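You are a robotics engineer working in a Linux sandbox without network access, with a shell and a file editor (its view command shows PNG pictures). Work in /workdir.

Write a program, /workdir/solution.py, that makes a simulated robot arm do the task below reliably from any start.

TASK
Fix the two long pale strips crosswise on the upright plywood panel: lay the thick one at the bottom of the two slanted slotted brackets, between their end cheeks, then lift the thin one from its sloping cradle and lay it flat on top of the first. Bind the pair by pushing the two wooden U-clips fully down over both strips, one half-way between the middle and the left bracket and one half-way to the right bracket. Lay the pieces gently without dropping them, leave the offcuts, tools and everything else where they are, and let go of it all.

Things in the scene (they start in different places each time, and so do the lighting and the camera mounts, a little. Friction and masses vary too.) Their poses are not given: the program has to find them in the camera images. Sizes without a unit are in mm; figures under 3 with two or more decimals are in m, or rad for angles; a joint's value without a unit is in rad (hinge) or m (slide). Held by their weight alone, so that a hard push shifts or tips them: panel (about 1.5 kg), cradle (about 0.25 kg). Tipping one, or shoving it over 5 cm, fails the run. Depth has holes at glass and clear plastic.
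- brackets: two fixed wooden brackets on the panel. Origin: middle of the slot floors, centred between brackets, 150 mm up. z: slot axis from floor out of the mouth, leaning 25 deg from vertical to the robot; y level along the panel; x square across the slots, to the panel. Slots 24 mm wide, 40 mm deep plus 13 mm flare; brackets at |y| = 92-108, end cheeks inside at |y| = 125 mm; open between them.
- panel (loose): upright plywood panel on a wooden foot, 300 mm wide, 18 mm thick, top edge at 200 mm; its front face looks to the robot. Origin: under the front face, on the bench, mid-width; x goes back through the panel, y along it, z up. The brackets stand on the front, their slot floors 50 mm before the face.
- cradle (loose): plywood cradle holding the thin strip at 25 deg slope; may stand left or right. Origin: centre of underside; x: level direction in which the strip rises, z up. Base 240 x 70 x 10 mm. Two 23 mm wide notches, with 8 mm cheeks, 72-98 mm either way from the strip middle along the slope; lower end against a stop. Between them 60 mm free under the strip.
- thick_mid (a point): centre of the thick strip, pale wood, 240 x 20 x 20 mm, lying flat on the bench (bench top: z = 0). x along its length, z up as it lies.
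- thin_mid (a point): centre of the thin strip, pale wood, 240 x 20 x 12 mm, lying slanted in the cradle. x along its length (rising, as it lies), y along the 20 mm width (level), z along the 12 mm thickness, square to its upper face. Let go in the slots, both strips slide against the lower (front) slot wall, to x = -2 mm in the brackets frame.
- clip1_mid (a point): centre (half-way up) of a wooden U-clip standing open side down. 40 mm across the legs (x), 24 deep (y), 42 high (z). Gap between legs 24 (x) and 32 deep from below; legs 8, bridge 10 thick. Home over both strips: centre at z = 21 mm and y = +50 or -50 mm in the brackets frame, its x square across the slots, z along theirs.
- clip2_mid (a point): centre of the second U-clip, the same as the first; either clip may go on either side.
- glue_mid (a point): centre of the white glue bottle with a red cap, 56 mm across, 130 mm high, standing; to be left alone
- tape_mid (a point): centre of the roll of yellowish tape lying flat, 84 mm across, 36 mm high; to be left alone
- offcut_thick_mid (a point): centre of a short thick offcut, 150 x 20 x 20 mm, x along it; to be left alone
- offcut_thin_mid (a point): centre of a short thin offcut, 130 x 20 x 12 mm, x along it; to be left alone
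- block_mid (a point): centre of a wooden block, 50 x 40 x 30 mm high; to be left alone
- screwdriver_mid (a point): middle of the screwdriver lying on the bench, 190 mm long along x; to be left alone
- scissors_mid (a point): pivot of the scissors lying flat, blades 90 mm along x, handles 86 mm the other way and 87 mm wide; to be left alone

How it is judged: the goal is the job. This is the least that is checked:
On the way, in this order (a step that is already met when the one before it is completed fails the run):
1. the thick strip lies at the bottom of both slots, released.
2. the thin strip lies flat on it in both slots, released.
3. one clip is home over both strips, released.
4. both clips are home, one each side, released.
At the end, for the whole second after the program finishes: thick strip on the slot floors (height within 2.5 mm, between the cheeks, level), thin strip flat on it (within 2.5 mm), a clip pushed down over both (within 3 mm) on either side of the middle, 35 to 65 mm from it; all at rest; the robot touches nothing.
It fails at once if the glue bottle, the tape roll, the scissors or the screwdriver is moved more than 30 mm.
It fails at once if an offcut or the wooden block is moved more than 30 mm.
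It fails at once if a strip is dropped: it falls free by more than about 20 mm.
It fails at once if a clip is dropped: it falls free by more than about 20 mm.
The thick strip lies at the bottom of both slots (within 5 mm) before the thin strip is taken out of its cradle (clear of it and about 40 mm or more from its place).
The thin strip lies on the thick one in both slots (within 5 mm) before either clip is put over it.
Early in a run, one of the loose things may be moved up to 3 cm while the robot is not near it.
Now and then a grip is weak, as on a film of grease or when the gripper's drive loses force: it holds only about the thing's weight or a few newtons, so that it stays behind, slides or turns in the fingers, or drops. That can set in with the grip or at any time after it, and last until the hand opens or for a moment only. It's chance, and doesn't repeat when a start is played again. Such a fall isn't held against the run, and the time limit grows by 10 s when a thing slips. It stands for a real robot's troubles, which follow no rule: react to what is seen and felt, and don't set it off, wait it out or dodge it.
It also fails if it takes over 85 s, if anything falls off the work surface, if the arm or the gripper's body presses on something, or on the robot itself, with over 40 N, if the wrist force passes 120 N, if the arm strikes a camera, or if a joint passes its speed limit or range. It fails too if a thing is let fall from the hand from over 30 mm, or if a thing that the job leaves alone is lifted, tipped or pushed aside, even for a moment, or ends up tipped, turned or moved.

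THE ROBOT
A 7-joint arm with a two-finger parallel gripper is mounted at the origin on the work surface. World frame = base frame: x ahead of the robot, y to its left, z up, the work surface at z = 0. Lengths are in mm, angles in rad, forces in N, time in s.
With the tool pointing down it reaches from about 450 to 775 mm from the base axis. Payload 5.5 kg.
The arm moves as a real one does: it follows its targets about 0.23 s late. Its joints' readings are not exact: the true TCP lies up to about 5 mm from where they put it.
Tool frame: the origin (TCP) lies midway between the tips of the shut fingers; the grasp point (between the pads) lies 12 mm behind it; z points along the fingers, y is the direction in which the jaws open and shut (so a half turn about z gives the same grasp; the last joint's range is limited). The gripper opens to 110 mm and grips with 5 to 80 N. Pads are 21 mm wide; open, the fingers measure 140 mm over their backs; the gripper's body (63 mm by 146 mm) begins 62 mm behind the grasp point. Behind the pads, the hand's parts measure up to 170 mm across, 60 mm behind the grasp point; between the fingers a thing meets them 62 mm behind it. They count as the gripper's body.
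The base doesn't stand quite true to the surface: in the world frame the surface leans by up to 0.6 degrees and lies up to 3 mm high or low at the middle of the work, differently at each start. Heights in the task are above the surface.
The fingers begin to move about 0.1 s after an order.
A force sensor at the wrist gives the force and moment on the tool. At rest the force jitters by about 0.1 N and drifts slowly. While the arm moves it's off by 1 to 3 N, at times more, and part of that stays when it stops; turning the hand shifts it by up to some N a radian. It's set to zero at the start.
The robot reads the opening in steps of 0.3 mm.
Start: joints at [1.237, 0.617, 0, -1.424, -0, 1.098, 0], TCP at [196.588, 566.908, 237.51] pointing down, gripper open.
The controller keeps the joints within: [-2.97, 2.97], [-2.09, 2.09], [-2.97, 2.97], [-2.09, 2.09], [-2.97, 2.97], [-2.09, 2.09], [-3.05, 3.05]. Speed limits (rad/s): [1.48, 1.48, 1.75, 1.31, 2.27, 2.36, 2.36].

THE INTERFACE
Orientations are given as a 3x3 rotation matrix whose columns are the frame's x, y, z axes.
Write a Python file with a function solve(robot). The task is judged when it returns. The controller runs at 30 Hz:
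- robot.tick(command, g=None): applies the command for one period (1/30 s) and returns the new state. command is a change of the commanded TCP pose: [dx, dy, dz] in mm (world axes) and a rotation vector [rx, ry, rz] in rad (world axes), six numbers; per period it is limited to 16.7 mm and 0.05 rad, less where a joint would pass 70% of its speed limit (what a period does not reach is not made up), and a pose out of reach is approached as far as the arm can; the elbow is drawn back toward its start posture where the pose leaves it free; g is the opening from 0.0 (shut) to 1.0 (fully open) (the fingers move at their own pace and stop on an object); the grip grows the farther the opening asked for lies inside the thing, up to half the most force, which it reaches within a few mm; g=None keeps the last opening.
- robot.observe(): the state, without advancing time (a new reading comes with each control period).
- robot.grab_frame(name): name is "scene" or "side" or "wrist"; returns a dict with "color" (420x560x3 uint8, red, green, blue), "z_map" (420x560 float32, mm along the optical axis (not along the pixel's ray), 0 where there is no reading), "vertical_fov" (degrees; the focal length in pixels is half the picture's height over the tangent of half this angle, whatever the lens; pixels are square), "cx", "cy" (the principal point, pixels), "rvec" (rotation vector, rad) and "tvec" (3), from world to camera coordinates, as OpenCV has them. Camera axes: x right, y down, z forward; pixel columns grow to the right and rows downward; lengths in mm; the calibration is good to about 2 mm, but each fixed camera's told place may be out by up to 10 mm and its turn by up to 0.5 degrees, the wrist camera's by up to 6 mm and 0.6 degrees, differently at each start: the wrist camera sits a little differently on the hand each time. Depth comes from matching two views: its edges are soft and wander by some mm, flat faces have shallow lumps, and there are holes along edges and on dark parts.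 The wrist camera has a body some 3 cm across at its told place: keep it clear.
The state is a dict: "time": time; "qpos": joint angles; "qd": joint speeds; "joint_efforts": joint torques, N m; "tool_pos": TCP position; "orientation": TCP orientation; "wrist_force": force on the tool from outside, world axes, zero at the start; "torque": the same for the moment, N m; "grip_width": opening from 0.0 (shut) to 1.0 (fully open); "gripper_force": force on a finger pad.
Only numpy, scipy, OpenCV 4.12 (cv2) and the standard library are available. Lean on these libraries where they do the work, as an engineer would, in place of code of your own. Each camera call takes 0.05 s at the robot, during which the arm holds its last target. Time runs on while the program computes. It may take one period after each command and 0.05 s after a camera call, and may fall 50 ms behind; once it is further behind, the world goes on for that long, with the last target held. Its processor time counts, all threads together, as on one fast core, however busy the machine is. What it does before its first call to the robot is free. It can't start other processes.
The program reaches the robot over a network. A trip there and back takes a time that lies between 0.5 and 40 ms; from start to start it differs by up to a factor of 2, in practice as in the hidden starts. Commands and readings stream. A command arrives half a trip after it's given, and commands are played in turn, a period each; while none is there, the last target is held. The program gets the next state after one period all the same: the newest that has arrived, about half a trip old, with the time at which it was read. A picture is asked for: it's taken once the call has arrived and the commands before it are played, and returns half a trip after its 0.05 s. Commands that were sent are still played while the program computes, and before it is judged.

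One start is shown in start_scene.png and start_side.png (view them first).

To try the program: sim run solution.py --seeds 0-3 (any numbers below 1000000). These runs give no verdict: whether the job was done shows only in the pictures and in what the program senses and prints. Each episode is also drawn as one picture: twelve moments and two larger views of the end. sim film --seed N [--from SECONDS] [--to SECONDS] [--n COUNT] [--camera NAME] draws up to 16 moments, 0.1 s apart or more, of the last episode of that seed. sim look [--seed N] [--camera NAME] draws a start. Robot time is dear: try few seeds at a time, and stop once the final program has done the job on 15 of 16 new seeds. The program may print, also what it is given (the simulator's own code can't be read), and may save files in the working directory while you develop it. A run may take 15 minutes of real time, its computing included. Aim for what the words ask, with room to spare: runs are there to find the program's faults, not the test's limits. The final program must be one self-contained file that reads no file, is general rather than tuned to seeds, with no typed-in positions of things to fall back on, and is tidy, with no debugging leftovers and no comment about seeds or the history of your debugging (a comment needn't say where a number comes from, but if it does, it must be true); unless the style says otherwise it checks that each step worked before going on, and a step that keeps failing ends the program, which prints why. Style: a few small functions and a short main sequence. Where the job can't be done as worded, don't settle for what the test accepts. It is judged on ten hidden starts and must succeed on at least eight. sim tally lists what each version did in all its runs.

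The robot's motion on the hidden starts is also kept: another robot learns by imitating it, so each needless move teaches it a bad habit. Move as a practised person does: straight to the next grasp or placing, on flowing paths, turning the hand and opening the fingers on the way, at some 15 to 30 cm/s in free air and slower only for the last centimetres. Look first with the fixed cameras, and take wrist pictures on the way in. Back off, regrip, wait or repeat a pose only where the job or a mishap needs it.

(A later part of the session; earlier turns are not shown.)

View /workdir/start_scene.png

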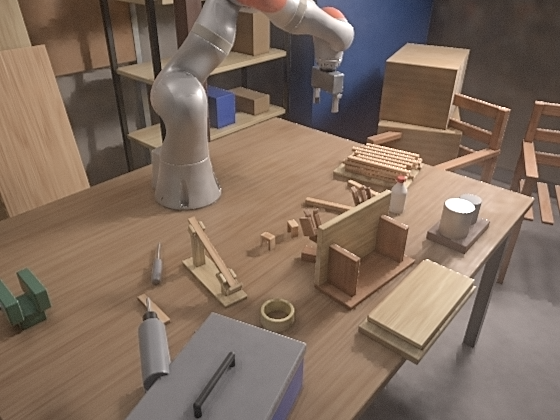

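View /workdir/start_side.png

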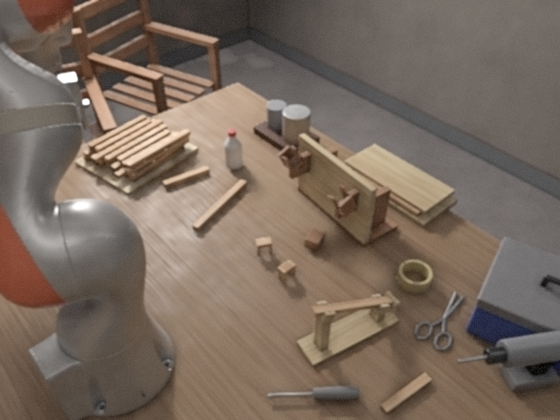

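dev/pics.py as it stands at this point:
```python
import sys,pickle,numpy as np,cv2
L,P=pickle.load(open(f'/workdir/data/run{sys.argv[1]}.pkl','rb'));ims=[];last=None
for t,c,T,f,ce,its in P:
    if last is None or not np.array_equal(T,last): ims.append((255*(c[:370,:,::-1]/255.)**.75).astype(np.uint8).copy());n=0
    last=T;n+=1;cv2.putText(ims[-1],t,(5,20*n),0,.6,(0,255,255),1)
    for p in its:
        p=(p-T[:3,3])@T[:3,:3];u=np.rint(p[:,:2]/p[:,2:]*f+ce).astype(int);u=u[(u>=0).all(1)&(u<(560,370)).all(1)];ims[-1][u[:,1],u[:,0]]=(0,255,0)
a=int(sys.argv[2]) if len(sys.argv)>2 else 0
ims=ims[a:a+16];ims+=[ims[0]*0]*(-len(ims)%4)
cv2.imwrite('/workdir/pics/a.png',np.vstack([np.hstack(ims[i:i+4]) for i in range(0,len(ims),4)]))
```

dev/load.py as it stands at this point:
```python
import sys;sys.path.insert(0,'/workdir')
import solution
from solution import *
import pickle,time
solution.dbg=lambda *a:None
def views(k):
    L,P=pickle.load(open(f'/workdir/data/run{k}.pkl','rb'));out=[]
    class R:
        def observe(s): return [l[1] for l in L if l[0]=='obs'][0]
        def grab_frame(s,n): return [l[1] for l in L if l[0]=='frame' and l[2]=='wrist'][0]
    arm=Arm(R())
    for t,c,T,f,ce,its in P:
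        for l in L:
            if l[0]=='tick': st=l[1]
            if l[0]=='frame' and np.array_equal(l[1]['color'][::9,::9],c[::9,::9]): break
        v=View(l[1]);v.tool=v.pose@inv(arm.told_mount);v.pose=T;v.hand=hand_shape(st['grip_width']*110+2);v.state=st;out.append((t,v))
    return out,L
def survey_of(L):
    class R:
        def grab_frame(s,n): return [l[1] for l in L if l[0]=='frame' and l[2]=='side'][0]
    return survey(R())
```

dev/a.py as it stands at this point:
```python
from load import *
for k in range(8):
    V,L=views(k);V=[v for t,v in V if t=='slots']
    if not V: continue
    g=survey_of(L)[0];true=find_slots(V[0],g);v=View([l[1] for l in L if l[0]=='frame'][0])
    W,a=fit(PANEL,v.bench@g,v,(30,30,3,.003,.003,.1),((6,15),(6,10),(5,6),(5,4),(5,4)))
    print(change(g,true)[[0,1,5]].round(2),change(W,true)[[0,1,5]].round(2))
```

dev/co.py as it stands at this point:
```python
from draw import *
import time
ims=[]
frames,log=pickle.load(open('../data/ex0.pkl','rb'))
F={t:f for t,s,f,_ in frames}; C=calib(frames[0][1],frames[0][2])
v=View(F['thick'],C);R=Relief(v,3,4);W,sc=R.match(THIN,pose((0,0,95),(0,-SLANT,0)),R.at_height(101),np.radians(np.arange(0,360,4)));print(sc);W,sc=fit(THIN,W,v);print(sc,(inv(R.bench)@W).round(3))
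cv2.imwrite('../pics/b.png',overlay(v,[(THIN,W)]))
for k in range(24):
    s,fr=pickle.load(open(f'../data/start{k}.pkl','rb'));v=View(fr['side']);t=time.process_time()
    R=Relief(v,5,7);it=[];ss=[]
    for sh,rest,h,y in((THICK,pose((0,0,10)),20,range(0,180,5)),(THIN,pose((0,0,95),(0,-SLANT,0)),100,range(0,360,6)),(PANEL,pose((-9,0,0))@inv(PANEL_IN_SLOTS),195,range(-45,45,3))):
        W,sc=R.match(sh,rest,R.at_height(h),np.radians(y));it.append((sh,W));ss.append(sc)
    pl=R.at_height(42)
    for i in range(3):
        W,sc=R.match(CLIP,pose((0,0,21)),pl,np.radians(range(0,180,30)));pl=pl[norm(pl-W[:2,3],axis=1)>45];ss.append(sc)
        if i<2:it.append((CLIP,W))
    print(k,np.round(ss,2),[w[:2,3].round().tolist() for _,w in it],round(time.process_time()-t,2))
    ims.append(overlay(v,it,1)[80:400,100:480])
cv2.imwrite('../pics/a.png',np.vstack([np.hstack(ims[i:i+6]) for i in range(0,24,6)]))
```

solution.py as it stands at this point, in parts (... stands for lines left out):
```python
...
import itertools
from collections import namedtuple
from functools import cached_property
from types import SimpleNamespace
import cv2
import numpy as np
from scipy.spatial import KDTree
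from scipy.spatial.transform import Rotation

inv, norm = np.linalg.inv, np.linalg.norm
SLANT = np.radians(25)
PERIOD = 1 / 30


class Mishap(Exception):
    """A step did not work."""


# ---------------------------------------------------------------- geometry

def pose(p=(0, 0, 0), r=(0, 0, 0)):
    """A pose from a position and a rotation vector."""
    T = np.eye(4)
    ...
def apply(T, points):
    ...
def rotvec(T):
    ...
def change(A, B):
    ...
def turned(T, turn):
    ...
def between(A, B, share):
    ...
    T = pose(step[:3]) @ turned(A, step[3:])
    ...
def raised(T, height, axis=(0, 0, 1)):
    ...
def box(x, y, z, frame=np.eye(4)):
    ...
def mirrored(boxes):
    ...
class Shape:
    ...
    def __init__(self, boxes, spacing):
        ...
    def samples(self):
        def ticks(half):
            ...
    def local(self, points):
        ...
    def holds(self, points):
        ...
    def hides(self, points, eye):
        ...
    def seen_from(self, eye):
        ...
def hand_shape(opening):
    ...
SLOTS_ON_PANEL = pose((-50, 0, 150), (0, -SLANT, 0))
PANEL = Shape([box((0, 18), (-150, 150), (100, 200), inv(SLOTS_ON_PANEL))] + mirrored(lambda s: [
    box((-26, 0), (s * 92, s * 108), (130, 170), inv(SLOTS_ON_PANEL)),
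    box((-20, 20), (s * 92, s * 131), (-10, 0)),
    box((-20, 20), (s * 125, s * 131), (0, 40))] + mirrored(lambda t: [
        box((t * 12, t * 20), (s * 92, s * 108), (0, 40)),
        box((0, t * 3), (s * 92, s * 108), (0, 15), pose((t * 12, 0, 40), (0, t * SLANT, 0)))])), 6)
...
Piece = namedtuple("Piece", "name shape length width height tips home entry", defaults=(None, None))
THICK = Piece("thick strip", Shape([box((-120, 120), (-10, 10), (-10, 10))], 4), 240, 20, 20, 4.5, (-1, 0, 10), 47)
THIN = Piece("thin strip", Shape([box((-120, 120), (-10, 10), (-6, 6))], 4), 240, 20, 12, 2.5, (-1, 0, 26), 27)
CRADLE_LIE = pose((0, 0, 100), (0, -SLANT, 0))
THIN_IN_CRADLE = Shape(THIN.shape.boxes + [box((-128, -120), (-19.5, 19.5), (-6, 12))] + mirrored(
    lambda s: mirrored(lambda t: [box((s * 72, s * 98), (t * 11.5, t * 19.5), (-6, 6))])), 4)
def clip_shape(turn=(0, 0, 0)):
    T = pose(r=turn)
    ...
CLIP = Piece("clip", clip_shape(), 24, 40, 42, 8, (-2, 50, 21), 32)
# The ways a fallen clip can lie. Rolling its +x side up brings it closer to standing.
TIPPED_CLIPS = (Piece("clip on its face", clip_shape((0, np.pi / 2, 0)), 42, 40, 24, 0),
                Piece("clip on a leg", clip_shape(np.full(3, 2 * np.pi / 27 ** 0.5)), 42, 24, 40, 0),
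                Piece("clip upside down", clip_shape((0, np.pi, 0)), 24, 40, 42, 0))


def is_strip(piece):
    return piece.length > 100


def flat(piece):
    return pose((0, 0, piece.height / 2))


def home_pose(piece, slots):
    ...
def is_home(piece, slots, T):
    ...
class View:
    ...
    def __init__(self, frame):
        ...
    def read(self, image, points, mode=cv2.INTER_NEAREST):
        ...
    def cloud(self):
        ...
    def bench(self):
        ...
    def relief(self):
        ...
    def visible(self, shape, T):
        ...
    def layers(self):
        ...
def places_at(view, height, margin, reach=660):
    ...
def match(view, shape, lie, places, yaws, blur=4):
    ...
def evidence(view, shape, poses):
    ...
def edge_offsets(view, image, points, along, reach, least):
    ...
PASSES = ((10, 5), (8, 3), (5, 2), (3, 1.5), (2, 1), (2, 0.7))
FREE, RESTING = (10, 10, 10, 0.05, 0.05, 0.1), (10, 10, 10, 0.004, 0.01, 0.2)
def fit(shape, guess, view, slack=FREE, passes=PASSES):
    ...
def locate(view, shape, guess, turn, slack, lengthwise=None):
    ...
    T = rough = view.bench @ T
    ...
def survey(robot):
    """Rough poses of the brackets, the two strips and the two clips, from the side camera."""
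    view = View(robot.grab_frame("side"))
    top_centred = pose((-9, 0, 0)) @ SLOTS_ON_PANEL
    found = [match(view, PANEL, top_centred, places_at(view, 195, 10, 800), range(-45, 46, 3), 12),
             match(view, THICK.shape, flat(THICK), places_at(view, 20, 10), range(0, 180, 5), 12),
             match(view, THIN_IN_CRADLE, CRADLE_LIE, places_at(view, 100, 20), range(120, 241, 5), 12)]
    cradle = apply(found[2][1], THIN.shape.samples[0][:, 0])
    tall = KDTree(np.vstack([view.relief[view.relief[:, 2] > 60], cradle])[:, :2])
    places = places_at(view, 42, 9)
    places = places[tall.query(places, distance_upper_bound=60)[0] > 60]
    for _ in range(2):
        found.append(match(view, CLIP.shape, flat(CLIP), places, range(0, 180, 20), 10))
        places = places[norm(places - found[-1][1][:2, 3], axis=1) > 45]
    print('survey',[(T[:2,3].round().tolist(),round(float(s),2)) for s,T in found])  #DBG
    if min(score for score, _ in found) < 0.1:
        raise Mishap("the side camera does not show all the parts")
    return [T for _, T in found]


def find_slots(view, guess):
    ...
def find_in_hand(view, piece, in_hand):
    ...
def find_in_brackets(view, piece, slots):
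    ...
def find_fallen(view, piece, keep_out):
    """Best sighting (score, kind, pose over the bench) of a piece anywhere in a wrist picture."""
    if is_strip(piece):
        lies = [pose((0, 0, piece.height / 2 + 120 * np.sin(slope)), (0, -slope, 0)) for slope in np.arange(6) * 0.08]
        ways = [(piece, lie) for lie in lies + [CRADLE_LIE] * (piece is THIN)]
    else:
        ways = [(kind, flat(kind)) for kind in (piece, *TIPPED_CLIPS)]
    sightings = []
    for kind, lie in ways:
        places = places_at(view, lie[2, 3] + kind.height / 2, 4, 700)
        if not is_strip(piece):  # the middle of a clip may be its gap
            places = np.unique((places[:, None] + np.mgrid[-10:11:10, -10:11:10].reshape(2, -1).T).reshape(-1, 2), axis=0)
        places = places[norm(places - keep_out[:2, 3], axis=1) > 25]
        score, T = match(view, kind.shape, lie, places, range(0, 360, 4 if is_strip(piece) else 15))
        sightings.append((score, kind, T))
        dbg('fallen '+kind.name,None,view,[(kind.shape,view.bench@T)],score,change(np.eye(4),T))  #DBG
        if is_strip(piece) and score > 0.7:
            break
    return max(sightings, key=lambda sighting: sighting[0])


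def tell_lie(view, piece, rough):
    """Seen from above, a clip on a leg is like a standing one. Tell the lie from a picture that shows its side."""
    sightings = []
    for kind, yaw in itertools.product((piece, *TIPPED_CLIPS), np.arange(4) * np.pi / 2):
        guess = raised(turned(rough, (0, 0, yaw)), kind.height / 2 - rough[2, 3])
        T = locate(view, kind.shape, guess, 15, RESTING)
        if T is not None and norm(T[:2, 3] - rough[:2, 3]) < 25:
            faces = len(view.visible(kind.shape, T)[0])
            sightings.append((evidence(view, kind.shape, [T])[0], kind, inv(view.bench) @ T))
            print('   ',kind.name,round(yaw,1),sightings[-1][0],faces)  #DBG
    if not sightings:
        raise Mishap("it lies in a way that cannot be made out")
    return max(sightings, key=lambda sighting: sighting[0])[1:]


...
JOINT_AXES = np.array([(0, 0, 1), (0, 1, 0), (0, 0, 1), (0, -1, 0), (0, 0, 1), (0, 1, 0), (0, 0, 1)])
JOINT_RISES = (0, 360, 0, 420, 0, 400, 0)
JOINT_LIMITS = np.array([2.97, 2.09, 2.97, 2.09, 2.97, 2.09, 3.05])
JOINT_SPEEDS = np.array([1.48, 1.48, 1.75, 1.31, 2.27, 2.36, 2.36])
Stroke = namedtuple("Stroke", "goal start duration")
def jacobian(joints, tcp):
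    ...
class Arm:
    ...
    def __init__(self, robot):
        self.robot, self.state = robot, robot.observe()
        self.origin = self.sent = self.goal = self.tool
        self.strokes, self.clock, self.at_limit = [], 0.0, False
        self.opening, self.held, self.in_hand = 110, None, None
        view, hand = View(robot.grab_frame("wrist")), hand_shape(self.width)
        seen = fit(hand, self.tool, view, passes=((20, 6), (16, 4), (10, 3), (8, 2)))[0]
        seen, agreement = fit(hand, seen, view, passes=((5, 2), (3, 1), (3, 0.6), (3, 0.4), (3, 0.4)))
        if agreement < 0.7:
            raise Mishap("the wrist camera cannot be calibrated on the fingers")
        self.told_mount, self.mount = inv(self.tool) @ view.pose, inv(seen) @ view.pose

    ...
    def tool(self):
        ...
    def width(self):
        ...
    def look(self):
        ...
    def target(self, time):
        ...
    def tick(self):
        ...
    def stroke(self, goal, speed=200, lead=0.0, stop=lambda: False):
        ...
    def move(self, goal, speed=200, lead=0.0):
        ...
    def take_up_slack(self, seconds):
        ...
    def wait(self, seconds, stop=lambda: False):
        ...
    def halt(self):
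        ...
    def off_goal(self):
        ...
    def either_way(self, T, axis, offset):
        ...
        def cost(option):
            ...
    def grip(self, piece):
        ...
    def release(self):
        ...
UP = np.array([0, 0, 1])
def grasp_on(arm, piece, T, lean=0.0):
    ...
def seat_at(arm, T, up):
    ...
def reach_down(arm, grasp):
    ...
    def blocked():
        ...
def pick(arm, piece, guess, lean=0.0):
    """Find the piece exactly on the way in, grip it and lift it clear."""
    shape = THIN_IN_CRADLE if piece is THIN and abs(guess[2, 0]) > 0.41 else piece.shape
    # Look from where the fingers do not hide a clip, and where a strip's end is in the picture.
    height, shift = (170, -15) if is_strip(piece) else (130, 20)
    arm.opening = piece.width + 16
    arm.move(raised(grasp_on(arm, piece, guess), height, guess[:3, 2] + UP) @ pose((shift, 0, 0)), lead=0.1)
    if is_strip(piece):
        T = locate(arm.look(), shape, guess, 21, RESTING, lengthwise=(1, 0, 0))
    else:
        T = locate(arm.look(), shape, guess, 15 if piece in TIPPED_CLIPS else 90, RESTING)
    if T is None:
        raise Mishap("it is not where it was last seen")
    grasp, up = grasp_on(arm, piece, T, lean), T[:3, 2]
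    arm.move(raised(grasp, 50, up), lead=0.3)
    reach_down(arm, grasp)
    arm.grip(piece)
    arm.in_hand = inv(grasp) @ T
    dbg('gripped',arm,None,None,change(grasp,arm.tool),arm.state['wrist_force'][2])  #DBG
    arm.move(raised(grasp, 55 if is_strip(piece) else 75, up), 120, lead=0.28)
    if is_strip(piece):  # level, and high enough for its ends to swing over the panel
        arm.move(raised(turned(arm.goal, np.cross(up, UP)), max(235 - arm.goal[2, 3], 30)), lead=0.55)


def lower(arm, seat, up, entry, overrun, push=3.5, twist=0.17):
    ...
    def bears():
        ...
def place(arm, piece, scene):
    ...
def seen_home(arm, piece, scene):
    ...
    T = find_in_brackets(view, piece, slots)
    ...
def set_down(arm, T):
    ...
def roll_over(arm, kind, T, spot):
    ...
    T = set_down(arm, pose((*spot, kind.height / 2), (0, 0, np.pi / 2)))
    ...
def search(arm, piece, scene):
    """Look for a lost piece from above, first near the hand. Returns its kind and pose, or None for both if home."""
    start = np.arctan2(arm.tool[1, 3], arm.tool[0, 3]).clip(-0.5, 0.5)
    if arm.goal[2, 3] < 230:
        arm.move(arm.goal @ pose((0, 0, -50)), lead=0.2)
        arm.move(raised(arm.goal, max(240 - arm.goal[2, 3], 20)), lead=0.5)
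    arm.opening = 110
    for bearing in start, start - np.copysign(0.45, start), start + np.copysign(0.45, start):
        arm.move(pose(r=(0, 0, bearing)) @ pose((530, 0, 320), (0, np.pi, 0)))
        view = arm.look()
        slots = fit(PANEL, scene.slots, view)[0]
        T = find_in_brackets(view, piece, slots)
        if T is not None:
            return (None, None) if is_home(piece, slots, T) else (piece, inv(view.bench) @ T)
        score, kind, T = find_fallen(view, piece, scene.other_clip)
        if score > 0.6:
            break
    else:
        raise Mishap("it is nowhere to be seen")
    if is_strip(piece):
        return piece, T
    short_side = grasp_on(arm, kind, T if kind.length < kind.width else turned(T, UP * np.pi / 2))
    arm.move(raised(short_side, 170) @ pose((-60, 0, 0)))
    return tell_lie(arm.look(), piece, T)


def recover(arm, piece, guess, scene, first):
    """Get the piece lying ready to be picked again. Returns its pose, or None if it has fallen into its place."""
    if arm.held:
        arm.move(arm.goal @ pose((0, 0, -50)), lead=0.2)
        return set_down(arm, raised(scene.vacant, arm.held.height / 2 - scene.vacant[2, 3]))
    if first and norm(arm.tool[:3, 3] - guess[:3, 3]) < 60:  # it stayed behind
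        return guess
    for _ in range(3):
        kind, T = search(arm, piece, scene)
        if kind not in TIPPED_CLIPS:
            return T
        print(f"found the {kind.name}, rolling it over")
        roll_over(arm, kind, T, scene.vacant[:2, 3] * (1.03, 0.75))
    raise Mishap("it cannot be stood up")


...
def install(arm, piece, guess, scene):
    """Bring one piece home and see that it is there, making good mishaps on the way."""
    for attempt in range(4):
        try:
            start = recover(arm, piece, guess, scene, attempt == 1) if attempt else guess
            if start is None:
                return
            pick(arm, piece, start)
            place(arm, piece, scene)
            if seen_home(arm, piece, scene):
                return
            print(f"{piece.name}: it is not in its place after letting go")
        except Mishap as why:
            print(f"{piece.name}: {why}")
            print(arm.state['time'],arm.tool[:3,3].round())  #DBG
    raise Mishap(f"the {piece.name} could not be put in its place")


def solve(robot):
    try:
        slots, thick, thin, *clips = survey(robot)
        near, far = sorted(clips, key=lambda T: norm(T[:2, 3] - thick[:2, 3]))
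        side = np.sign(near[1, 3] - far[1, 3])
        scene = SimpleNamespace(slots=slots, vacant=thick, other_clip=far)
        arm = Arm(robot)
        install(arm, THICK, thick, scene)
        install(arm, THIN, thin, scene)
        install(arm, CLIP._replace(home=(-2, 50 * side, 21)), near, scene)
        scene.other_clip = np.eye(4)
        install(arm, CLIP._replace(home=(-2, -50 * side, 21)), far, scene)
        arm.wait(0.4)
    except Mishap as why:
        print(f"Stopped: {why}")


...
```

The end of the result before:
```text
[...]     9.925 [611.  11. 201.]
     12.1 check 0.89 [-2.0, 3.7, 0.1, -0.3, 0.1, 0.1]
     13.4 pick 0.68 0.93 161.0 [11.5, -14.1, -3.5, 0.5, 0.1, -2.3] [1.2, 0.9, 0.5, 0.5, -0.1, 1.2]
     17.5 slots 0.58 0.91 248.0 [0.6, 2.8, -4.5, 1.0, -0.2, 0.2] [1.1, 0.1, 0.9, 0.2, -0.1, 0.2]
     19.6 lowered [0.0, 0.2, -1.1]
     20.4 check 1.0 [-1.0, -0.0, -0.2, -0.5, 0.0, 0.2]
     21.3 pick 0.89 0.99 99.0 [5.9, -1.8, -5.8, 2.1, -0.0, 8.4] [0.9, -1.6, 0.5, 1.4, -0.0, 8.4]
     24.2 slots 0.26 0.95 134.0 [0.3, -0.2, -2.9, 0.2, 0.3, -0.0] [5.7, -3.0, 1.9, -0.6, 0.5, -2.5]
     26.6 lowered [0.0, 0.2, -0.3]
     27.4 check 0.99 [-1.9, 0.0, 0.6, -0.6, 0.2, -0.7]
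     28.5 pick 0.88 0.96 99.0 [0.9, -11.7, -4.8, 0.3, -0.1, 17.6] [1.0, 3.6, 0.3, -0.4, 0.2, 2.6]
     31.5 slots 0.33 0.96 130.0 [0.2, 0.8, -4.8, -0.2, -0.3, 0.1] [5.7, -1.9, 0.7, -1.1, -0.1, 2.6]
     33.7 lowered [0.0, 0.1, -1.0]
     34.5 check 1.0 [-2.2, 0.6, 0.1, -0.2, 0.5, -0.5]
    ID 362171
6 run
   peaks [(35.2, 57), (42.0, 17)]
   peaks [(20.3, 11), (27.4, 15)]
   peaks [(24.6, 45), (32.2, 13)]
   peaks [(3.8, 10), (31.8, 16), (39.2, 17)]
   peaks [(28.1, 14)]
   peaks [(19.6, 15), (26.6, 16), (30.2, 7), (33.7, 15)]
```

```bash
cd /workdir/dev; cat > weak.py <<'E'
import sys,pickle,numpy as np
for k in sys.argv[1:]:
    L,P=pickle.load(open(f'/workdir/data/run{k}.pkl','rb'));T=[l for l in L if l[0]=='tick'];seg=[];segs=[]
    for l in T:
        if round(l[3]*110) in(12,32,16) and (seg or l[1]['gripper_force']>20): seg.append(l[1])
        elif seg: segs.append(seg);seg=[]
    for n,s in enumerate(segs):
        F=np.array([x['gripper_force'] for x in s]);w=np.nonzero((F<10)&(F>0.01))[0]
        if len(w)>1: print(k,'grip',n,'w',round(s[0]['grip_width']*110),'onset',round(w[0]/30,1),'for',round(len(w)/30,1),'of',round(len(s)/30,1),'F',np.median(F[w]).round(2),'endF',F[-1].round(1))
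E
python3 weak.py 0 1 2 3 4 5 6 7 8 9 10 11 12 13 14 15; python3 pics.py 13 13; cd ..; sim tally | tail -30
```

View /workdir/pics/a.png

```text
1 grip 2 w 40 onset 1.7 for 2.3 of 4.0 F 2.97 endF 3.0
3 grip 1 w 20 onset 0.2 for 0.2 of 0.4 F 1.82 endF 0.0
4 grip 0 w 20 onset 0.2 for 0.2 of 0.5 F 8.51 endF 0.0
10 grip 3 w 40 onset 3.6 for 0.7 of 4.3 F 6.65 endF 6.7
14 grip 3 w 40 onset 0.3 for 4.0 of 4.3 F 9.13 endF 9.1
version 1, dev/grab.py: 4 runs, on seeds 0-3; peak wrist force 0 N, highest fall 0 mm, largest shift of a thing to be left alone 0 mm
version 2, dev/explore.py: 1 runs, on seeds 0; peak wrist force 2 N, highest fall 0 mm, largest shift of a thing to be left alone 0 mm
version 3, dev/grab.py: 24 runs, on seeds 0-23; peak wrist force 0 N, highest fall 0 mm, largest shift of a thing to be left alone 0 mm
version 4, dev/run.py: 1 runs, on seeds 0; peak wrist force 71 N, highest fall 2 mm, largest shift of a thing to be left alone 0 mm
version 5, dev/run.py: 2 runs, on seeds 0-1; peak wrist force 65 N, highest fall 0 mm, largest shift of a thing to be left alone 0 mm
version 6, dev/run.py: 6 runs, on seeds 2-7; peak wrist force 124 N, highest fall 0 mm, largest shift of a thing to be left alone 0 mm
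version 7, dev/run.py: 3 runs, on seeds 2,4-5; peak wrist force 30 N, highest fall 0 mm, largest shift of a thing to be left alone 0 mm
version 8, dev/run.py: 3 runs, on seeds 2,4-5; peak wrist force 43 N, highest fall 203 mm, largest shift of a thing to be left alone 1 mm
version 9, dev/run.py: 8 runs, on seeds 8-15; peak wrist force 20 N, highest fall 0 mm, largest shift of a thing to be left alone 0 mm
version 10, dev/run.py: 6 runs, on seeds 8-9,11-13,15; peak wrist force 138 N, highest fall 168 mm, largest shift of a thing to be left alone 1 mm
The program as it stands hasn't run.
```

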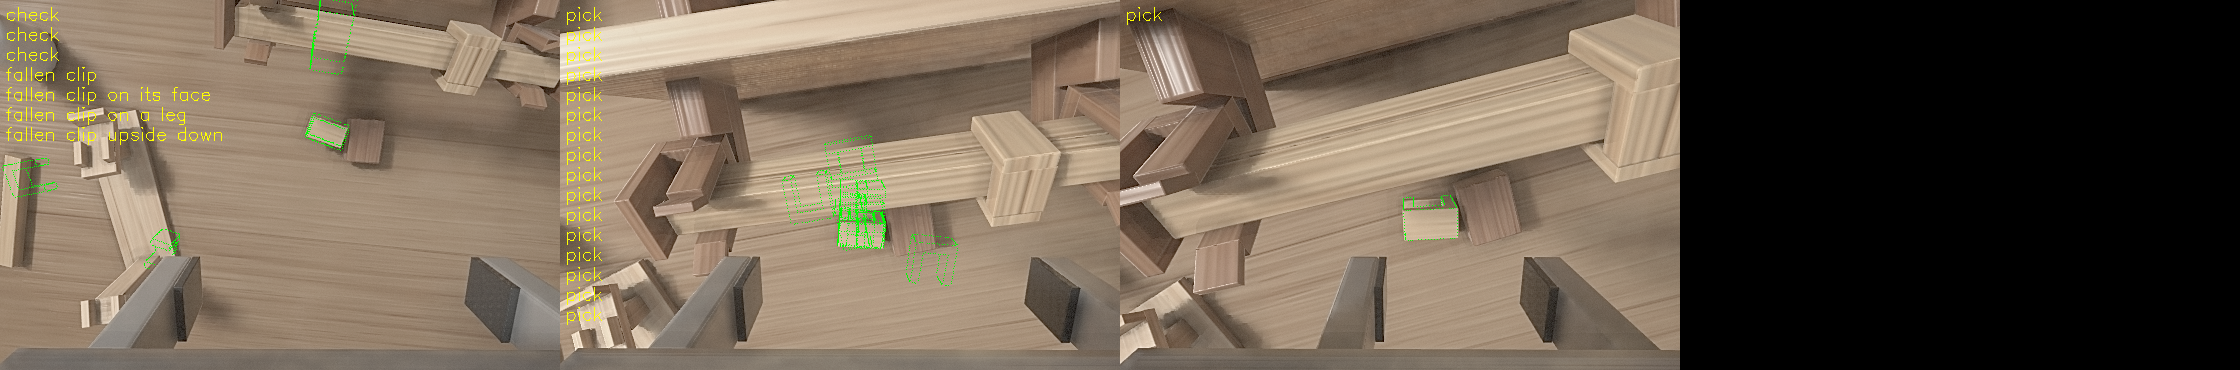

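```bash
cd /workdir; python3 - <<'E'
s=open('solution.py').read()
def rep(a,b):
    global s
    assert a in s,a
    s=s.replace(a,b)
rep('''class Mishap(Exception):
    """A step did not work."""
''','''class Failure(Exception):
    """The job cannot go on."""


class Mishap(Failure):
    """A step did not work, but may be tried again."""
''')
rep('raise Mishap("the side camera','raise Failure("the side camera');rep('raise Mishap("the wrist camera','raise Failure("the wrist camera')
rep('raise Mishap("it is nowhere to be seen")','raise Failure(f"the {piece.name} is nowhere to be seen, or lies in a way it cannot be gripped")')
rep('raise Mishap(f"the {piece.name} could not','raise Failure(f"the {piece.name} could not');rep('''    except Mishap as why:
        print(f"Stopped''','''    except Failure as why:
        print(f"Stopped''')
rep('raise Mishap("it cannot be stood up")','raise Failure("the fallen clip cannot be stood up")')
rep('''            faces = len(view.visible(kind.shape, T)[0])
            sightings.append((evidence(view, kind.shape, [T])[0], kind, inv(view.bench) @ T))
            print('   ',kind.name,round(yaw,1),sightings[-1][0],faces)  #DBG
''','''            votes, T = evidence(view, kind.shape, [T])[0], inv(view.bench) @ T
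            sightings.append((votes - 40 * abs(T[2, 3] - kind.height / 2), kind, T))
            print('   ',kind.name,round(yaw,1),votes,sightings[-1][0])  #DBG
''')
rep('''    if is_strip(piece):
        return piece, T
    short_side = grasp_on(arm, kind, T if kind.length < kind.width else turned(T, UP * np.pi / 2))
    arm.move(raised(short_side, 170) @ pose((-60, 0, 0)))
    return tell_lie(arm.look(), piece, T)
''','''    if not is_strip(piece):
        broadside = grasp_on(arm, kind, T if kind.length < kind.width else turned(T, UP * np.pi / 2))
        arm.move(raised(broadside, 205) @ pose((-70, 0, 0)))
        kind, T = tell_lie(arm.look(), piece, T)
    if HAND_ROOM.holds(apply(inv(grasp_on(arm, kind, T)) @ scene.slots, OVERHANG)).any():
        raise Failure(f"the {piece.name} has fallen too close under the brackets for the hand")
    return kind, T
''')
rep('''

def is_strip(''','''
# The room the hand and its camera need to come straight down on something, and what the panel puts in their way.
HAND_ROOM = Shape([box((-36, 36), (-77, 77), (-400, 0)), box((-85, 0), (-1, 38), (-400, -120)),
                   box((-55, 55), (-55, 55), (-400, -160))], 10)
OVERHANG = np.vstack([PANEL.samples[1][:, 0], np.linspace((-22, -120, 42), (-22, 120, 42), 25)])


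def is_strip(''')
rep("range(4):\n        try","range(5):\n        try")
rep("arm.wait(0.4)\n    except","arm.wait(0.3)\n        print(\"Done.\")\n    except")
open('solution.py','w').write(s)
E
cd dev; cat > a.py <<'E'
from load import *
L=pickle.load(open('../data/run14.pkl','rb'))[0];T=[l[1] for l in L if l[0]=='tick']
t=np.array([s['time'] for s in T]);p=np.array([s['tool_pos'] for s in T]);v=norm(p[2:]-p[:-2],axis=1)/(t[2:]-t[:-2])
im=np.full((900,1800,3),255,np.uint8)
for y in(100,200,300): cv2.line(im,(0,400-y),(1800,400-y),(200,200,200))
cv2.polylines(im,[np.c_[t[1:-1]*50,400-v].astype(np.int32)],False,(255,0,0))
cv2.polylines(im,[np.c_[t*50,400-np.array([s['grip_width']*110 for s in T])].astype(np.int32)],False,(0,0,255))
cv2.polylines(im,[np.c_[750-p[:,1]*1.2,880-p[:,2]*1.2].astype(np.int32)],False,(0,0,0))
cv2.polylines(im,[np.c_[1000+p[:,0]*1.2,880-p[:,2]*1.2].astype(np.int32)],False,(0,0,0))
cv2.imwrite('../pics/a.png',im)
# clip lateral margin, from the picture taken with the clip seated
for k in (10,14,12,9,15):
    V,L=views(k);S=[v for t,v in V if t=='inhand'];out=[]
    for v in S:
        if v.state['grip_width']>.3 and v.tool[2,3]<175:
            seg=Shape([box((-45,-18),(-10,10),(-12,0))],2)
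            W,a=fit(seg,v.tool@pose((0,0,-19),(np.pi,0,0)),v,(.01,5,5,1e-3,1e-3,1e-3));out.append(((inv(v.tool)@W)[1:3,3].round(1).tolist(),round(float(a),2)))
    print(k,out)
E
python3 a.py; cd ..; sed -n '/^def solve/,$p' solution.py; wc -l solution.py
```

View /workdir/pics/a.png

```text
10 [([1.3, -22.0], 1.0), ([0.9, -21.2], 1.0)]
14 [([1.3, -21.4], 1.0), ([1.2, -21.5], 1.0)]
12 [([1.1, -19.6], 1.0), ([1.7, -19.4], 1.0)]
9 [([1.6, -19.6], 0.99)]
15 [([0.1, -20.6], 1.0), ([0.2, -19.8], 0.99)]
def solve(robot):
    try:
        slots, thick, thin, *clips = survey(robot)
        near, far = sorted(clips, key=lambda T: norm(T[:2, 3] - thick[:2, 3]))
        side = np.sign(near[1, 3] - far[1, 3])
        scene = SimpleNamespace(slots=slots, vacant=thick, other_clip=far)
        arm = Arm(robot)
        install(arm, THICK, thick, scene)
        install(arm, THIN, thin, scene)
        install(arm, CLIP._replace(home=(-2, 50 * side, 21)), near, scene)
        scene.other_clip = np.eye(4)
        install(arm, CLIP._replace(home=(-2, -50 * side, 21)), far, scene)
        arm.wait(0.3)
        print("Done.")
    except Failure as why:
        print(f"Stopped: {why}")


for _shape in PANEL, THICK.shape, THIN.shape, THIN_IN_CRADLE, CLIP.shape:
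    _shape.samples
791 solution.py
```

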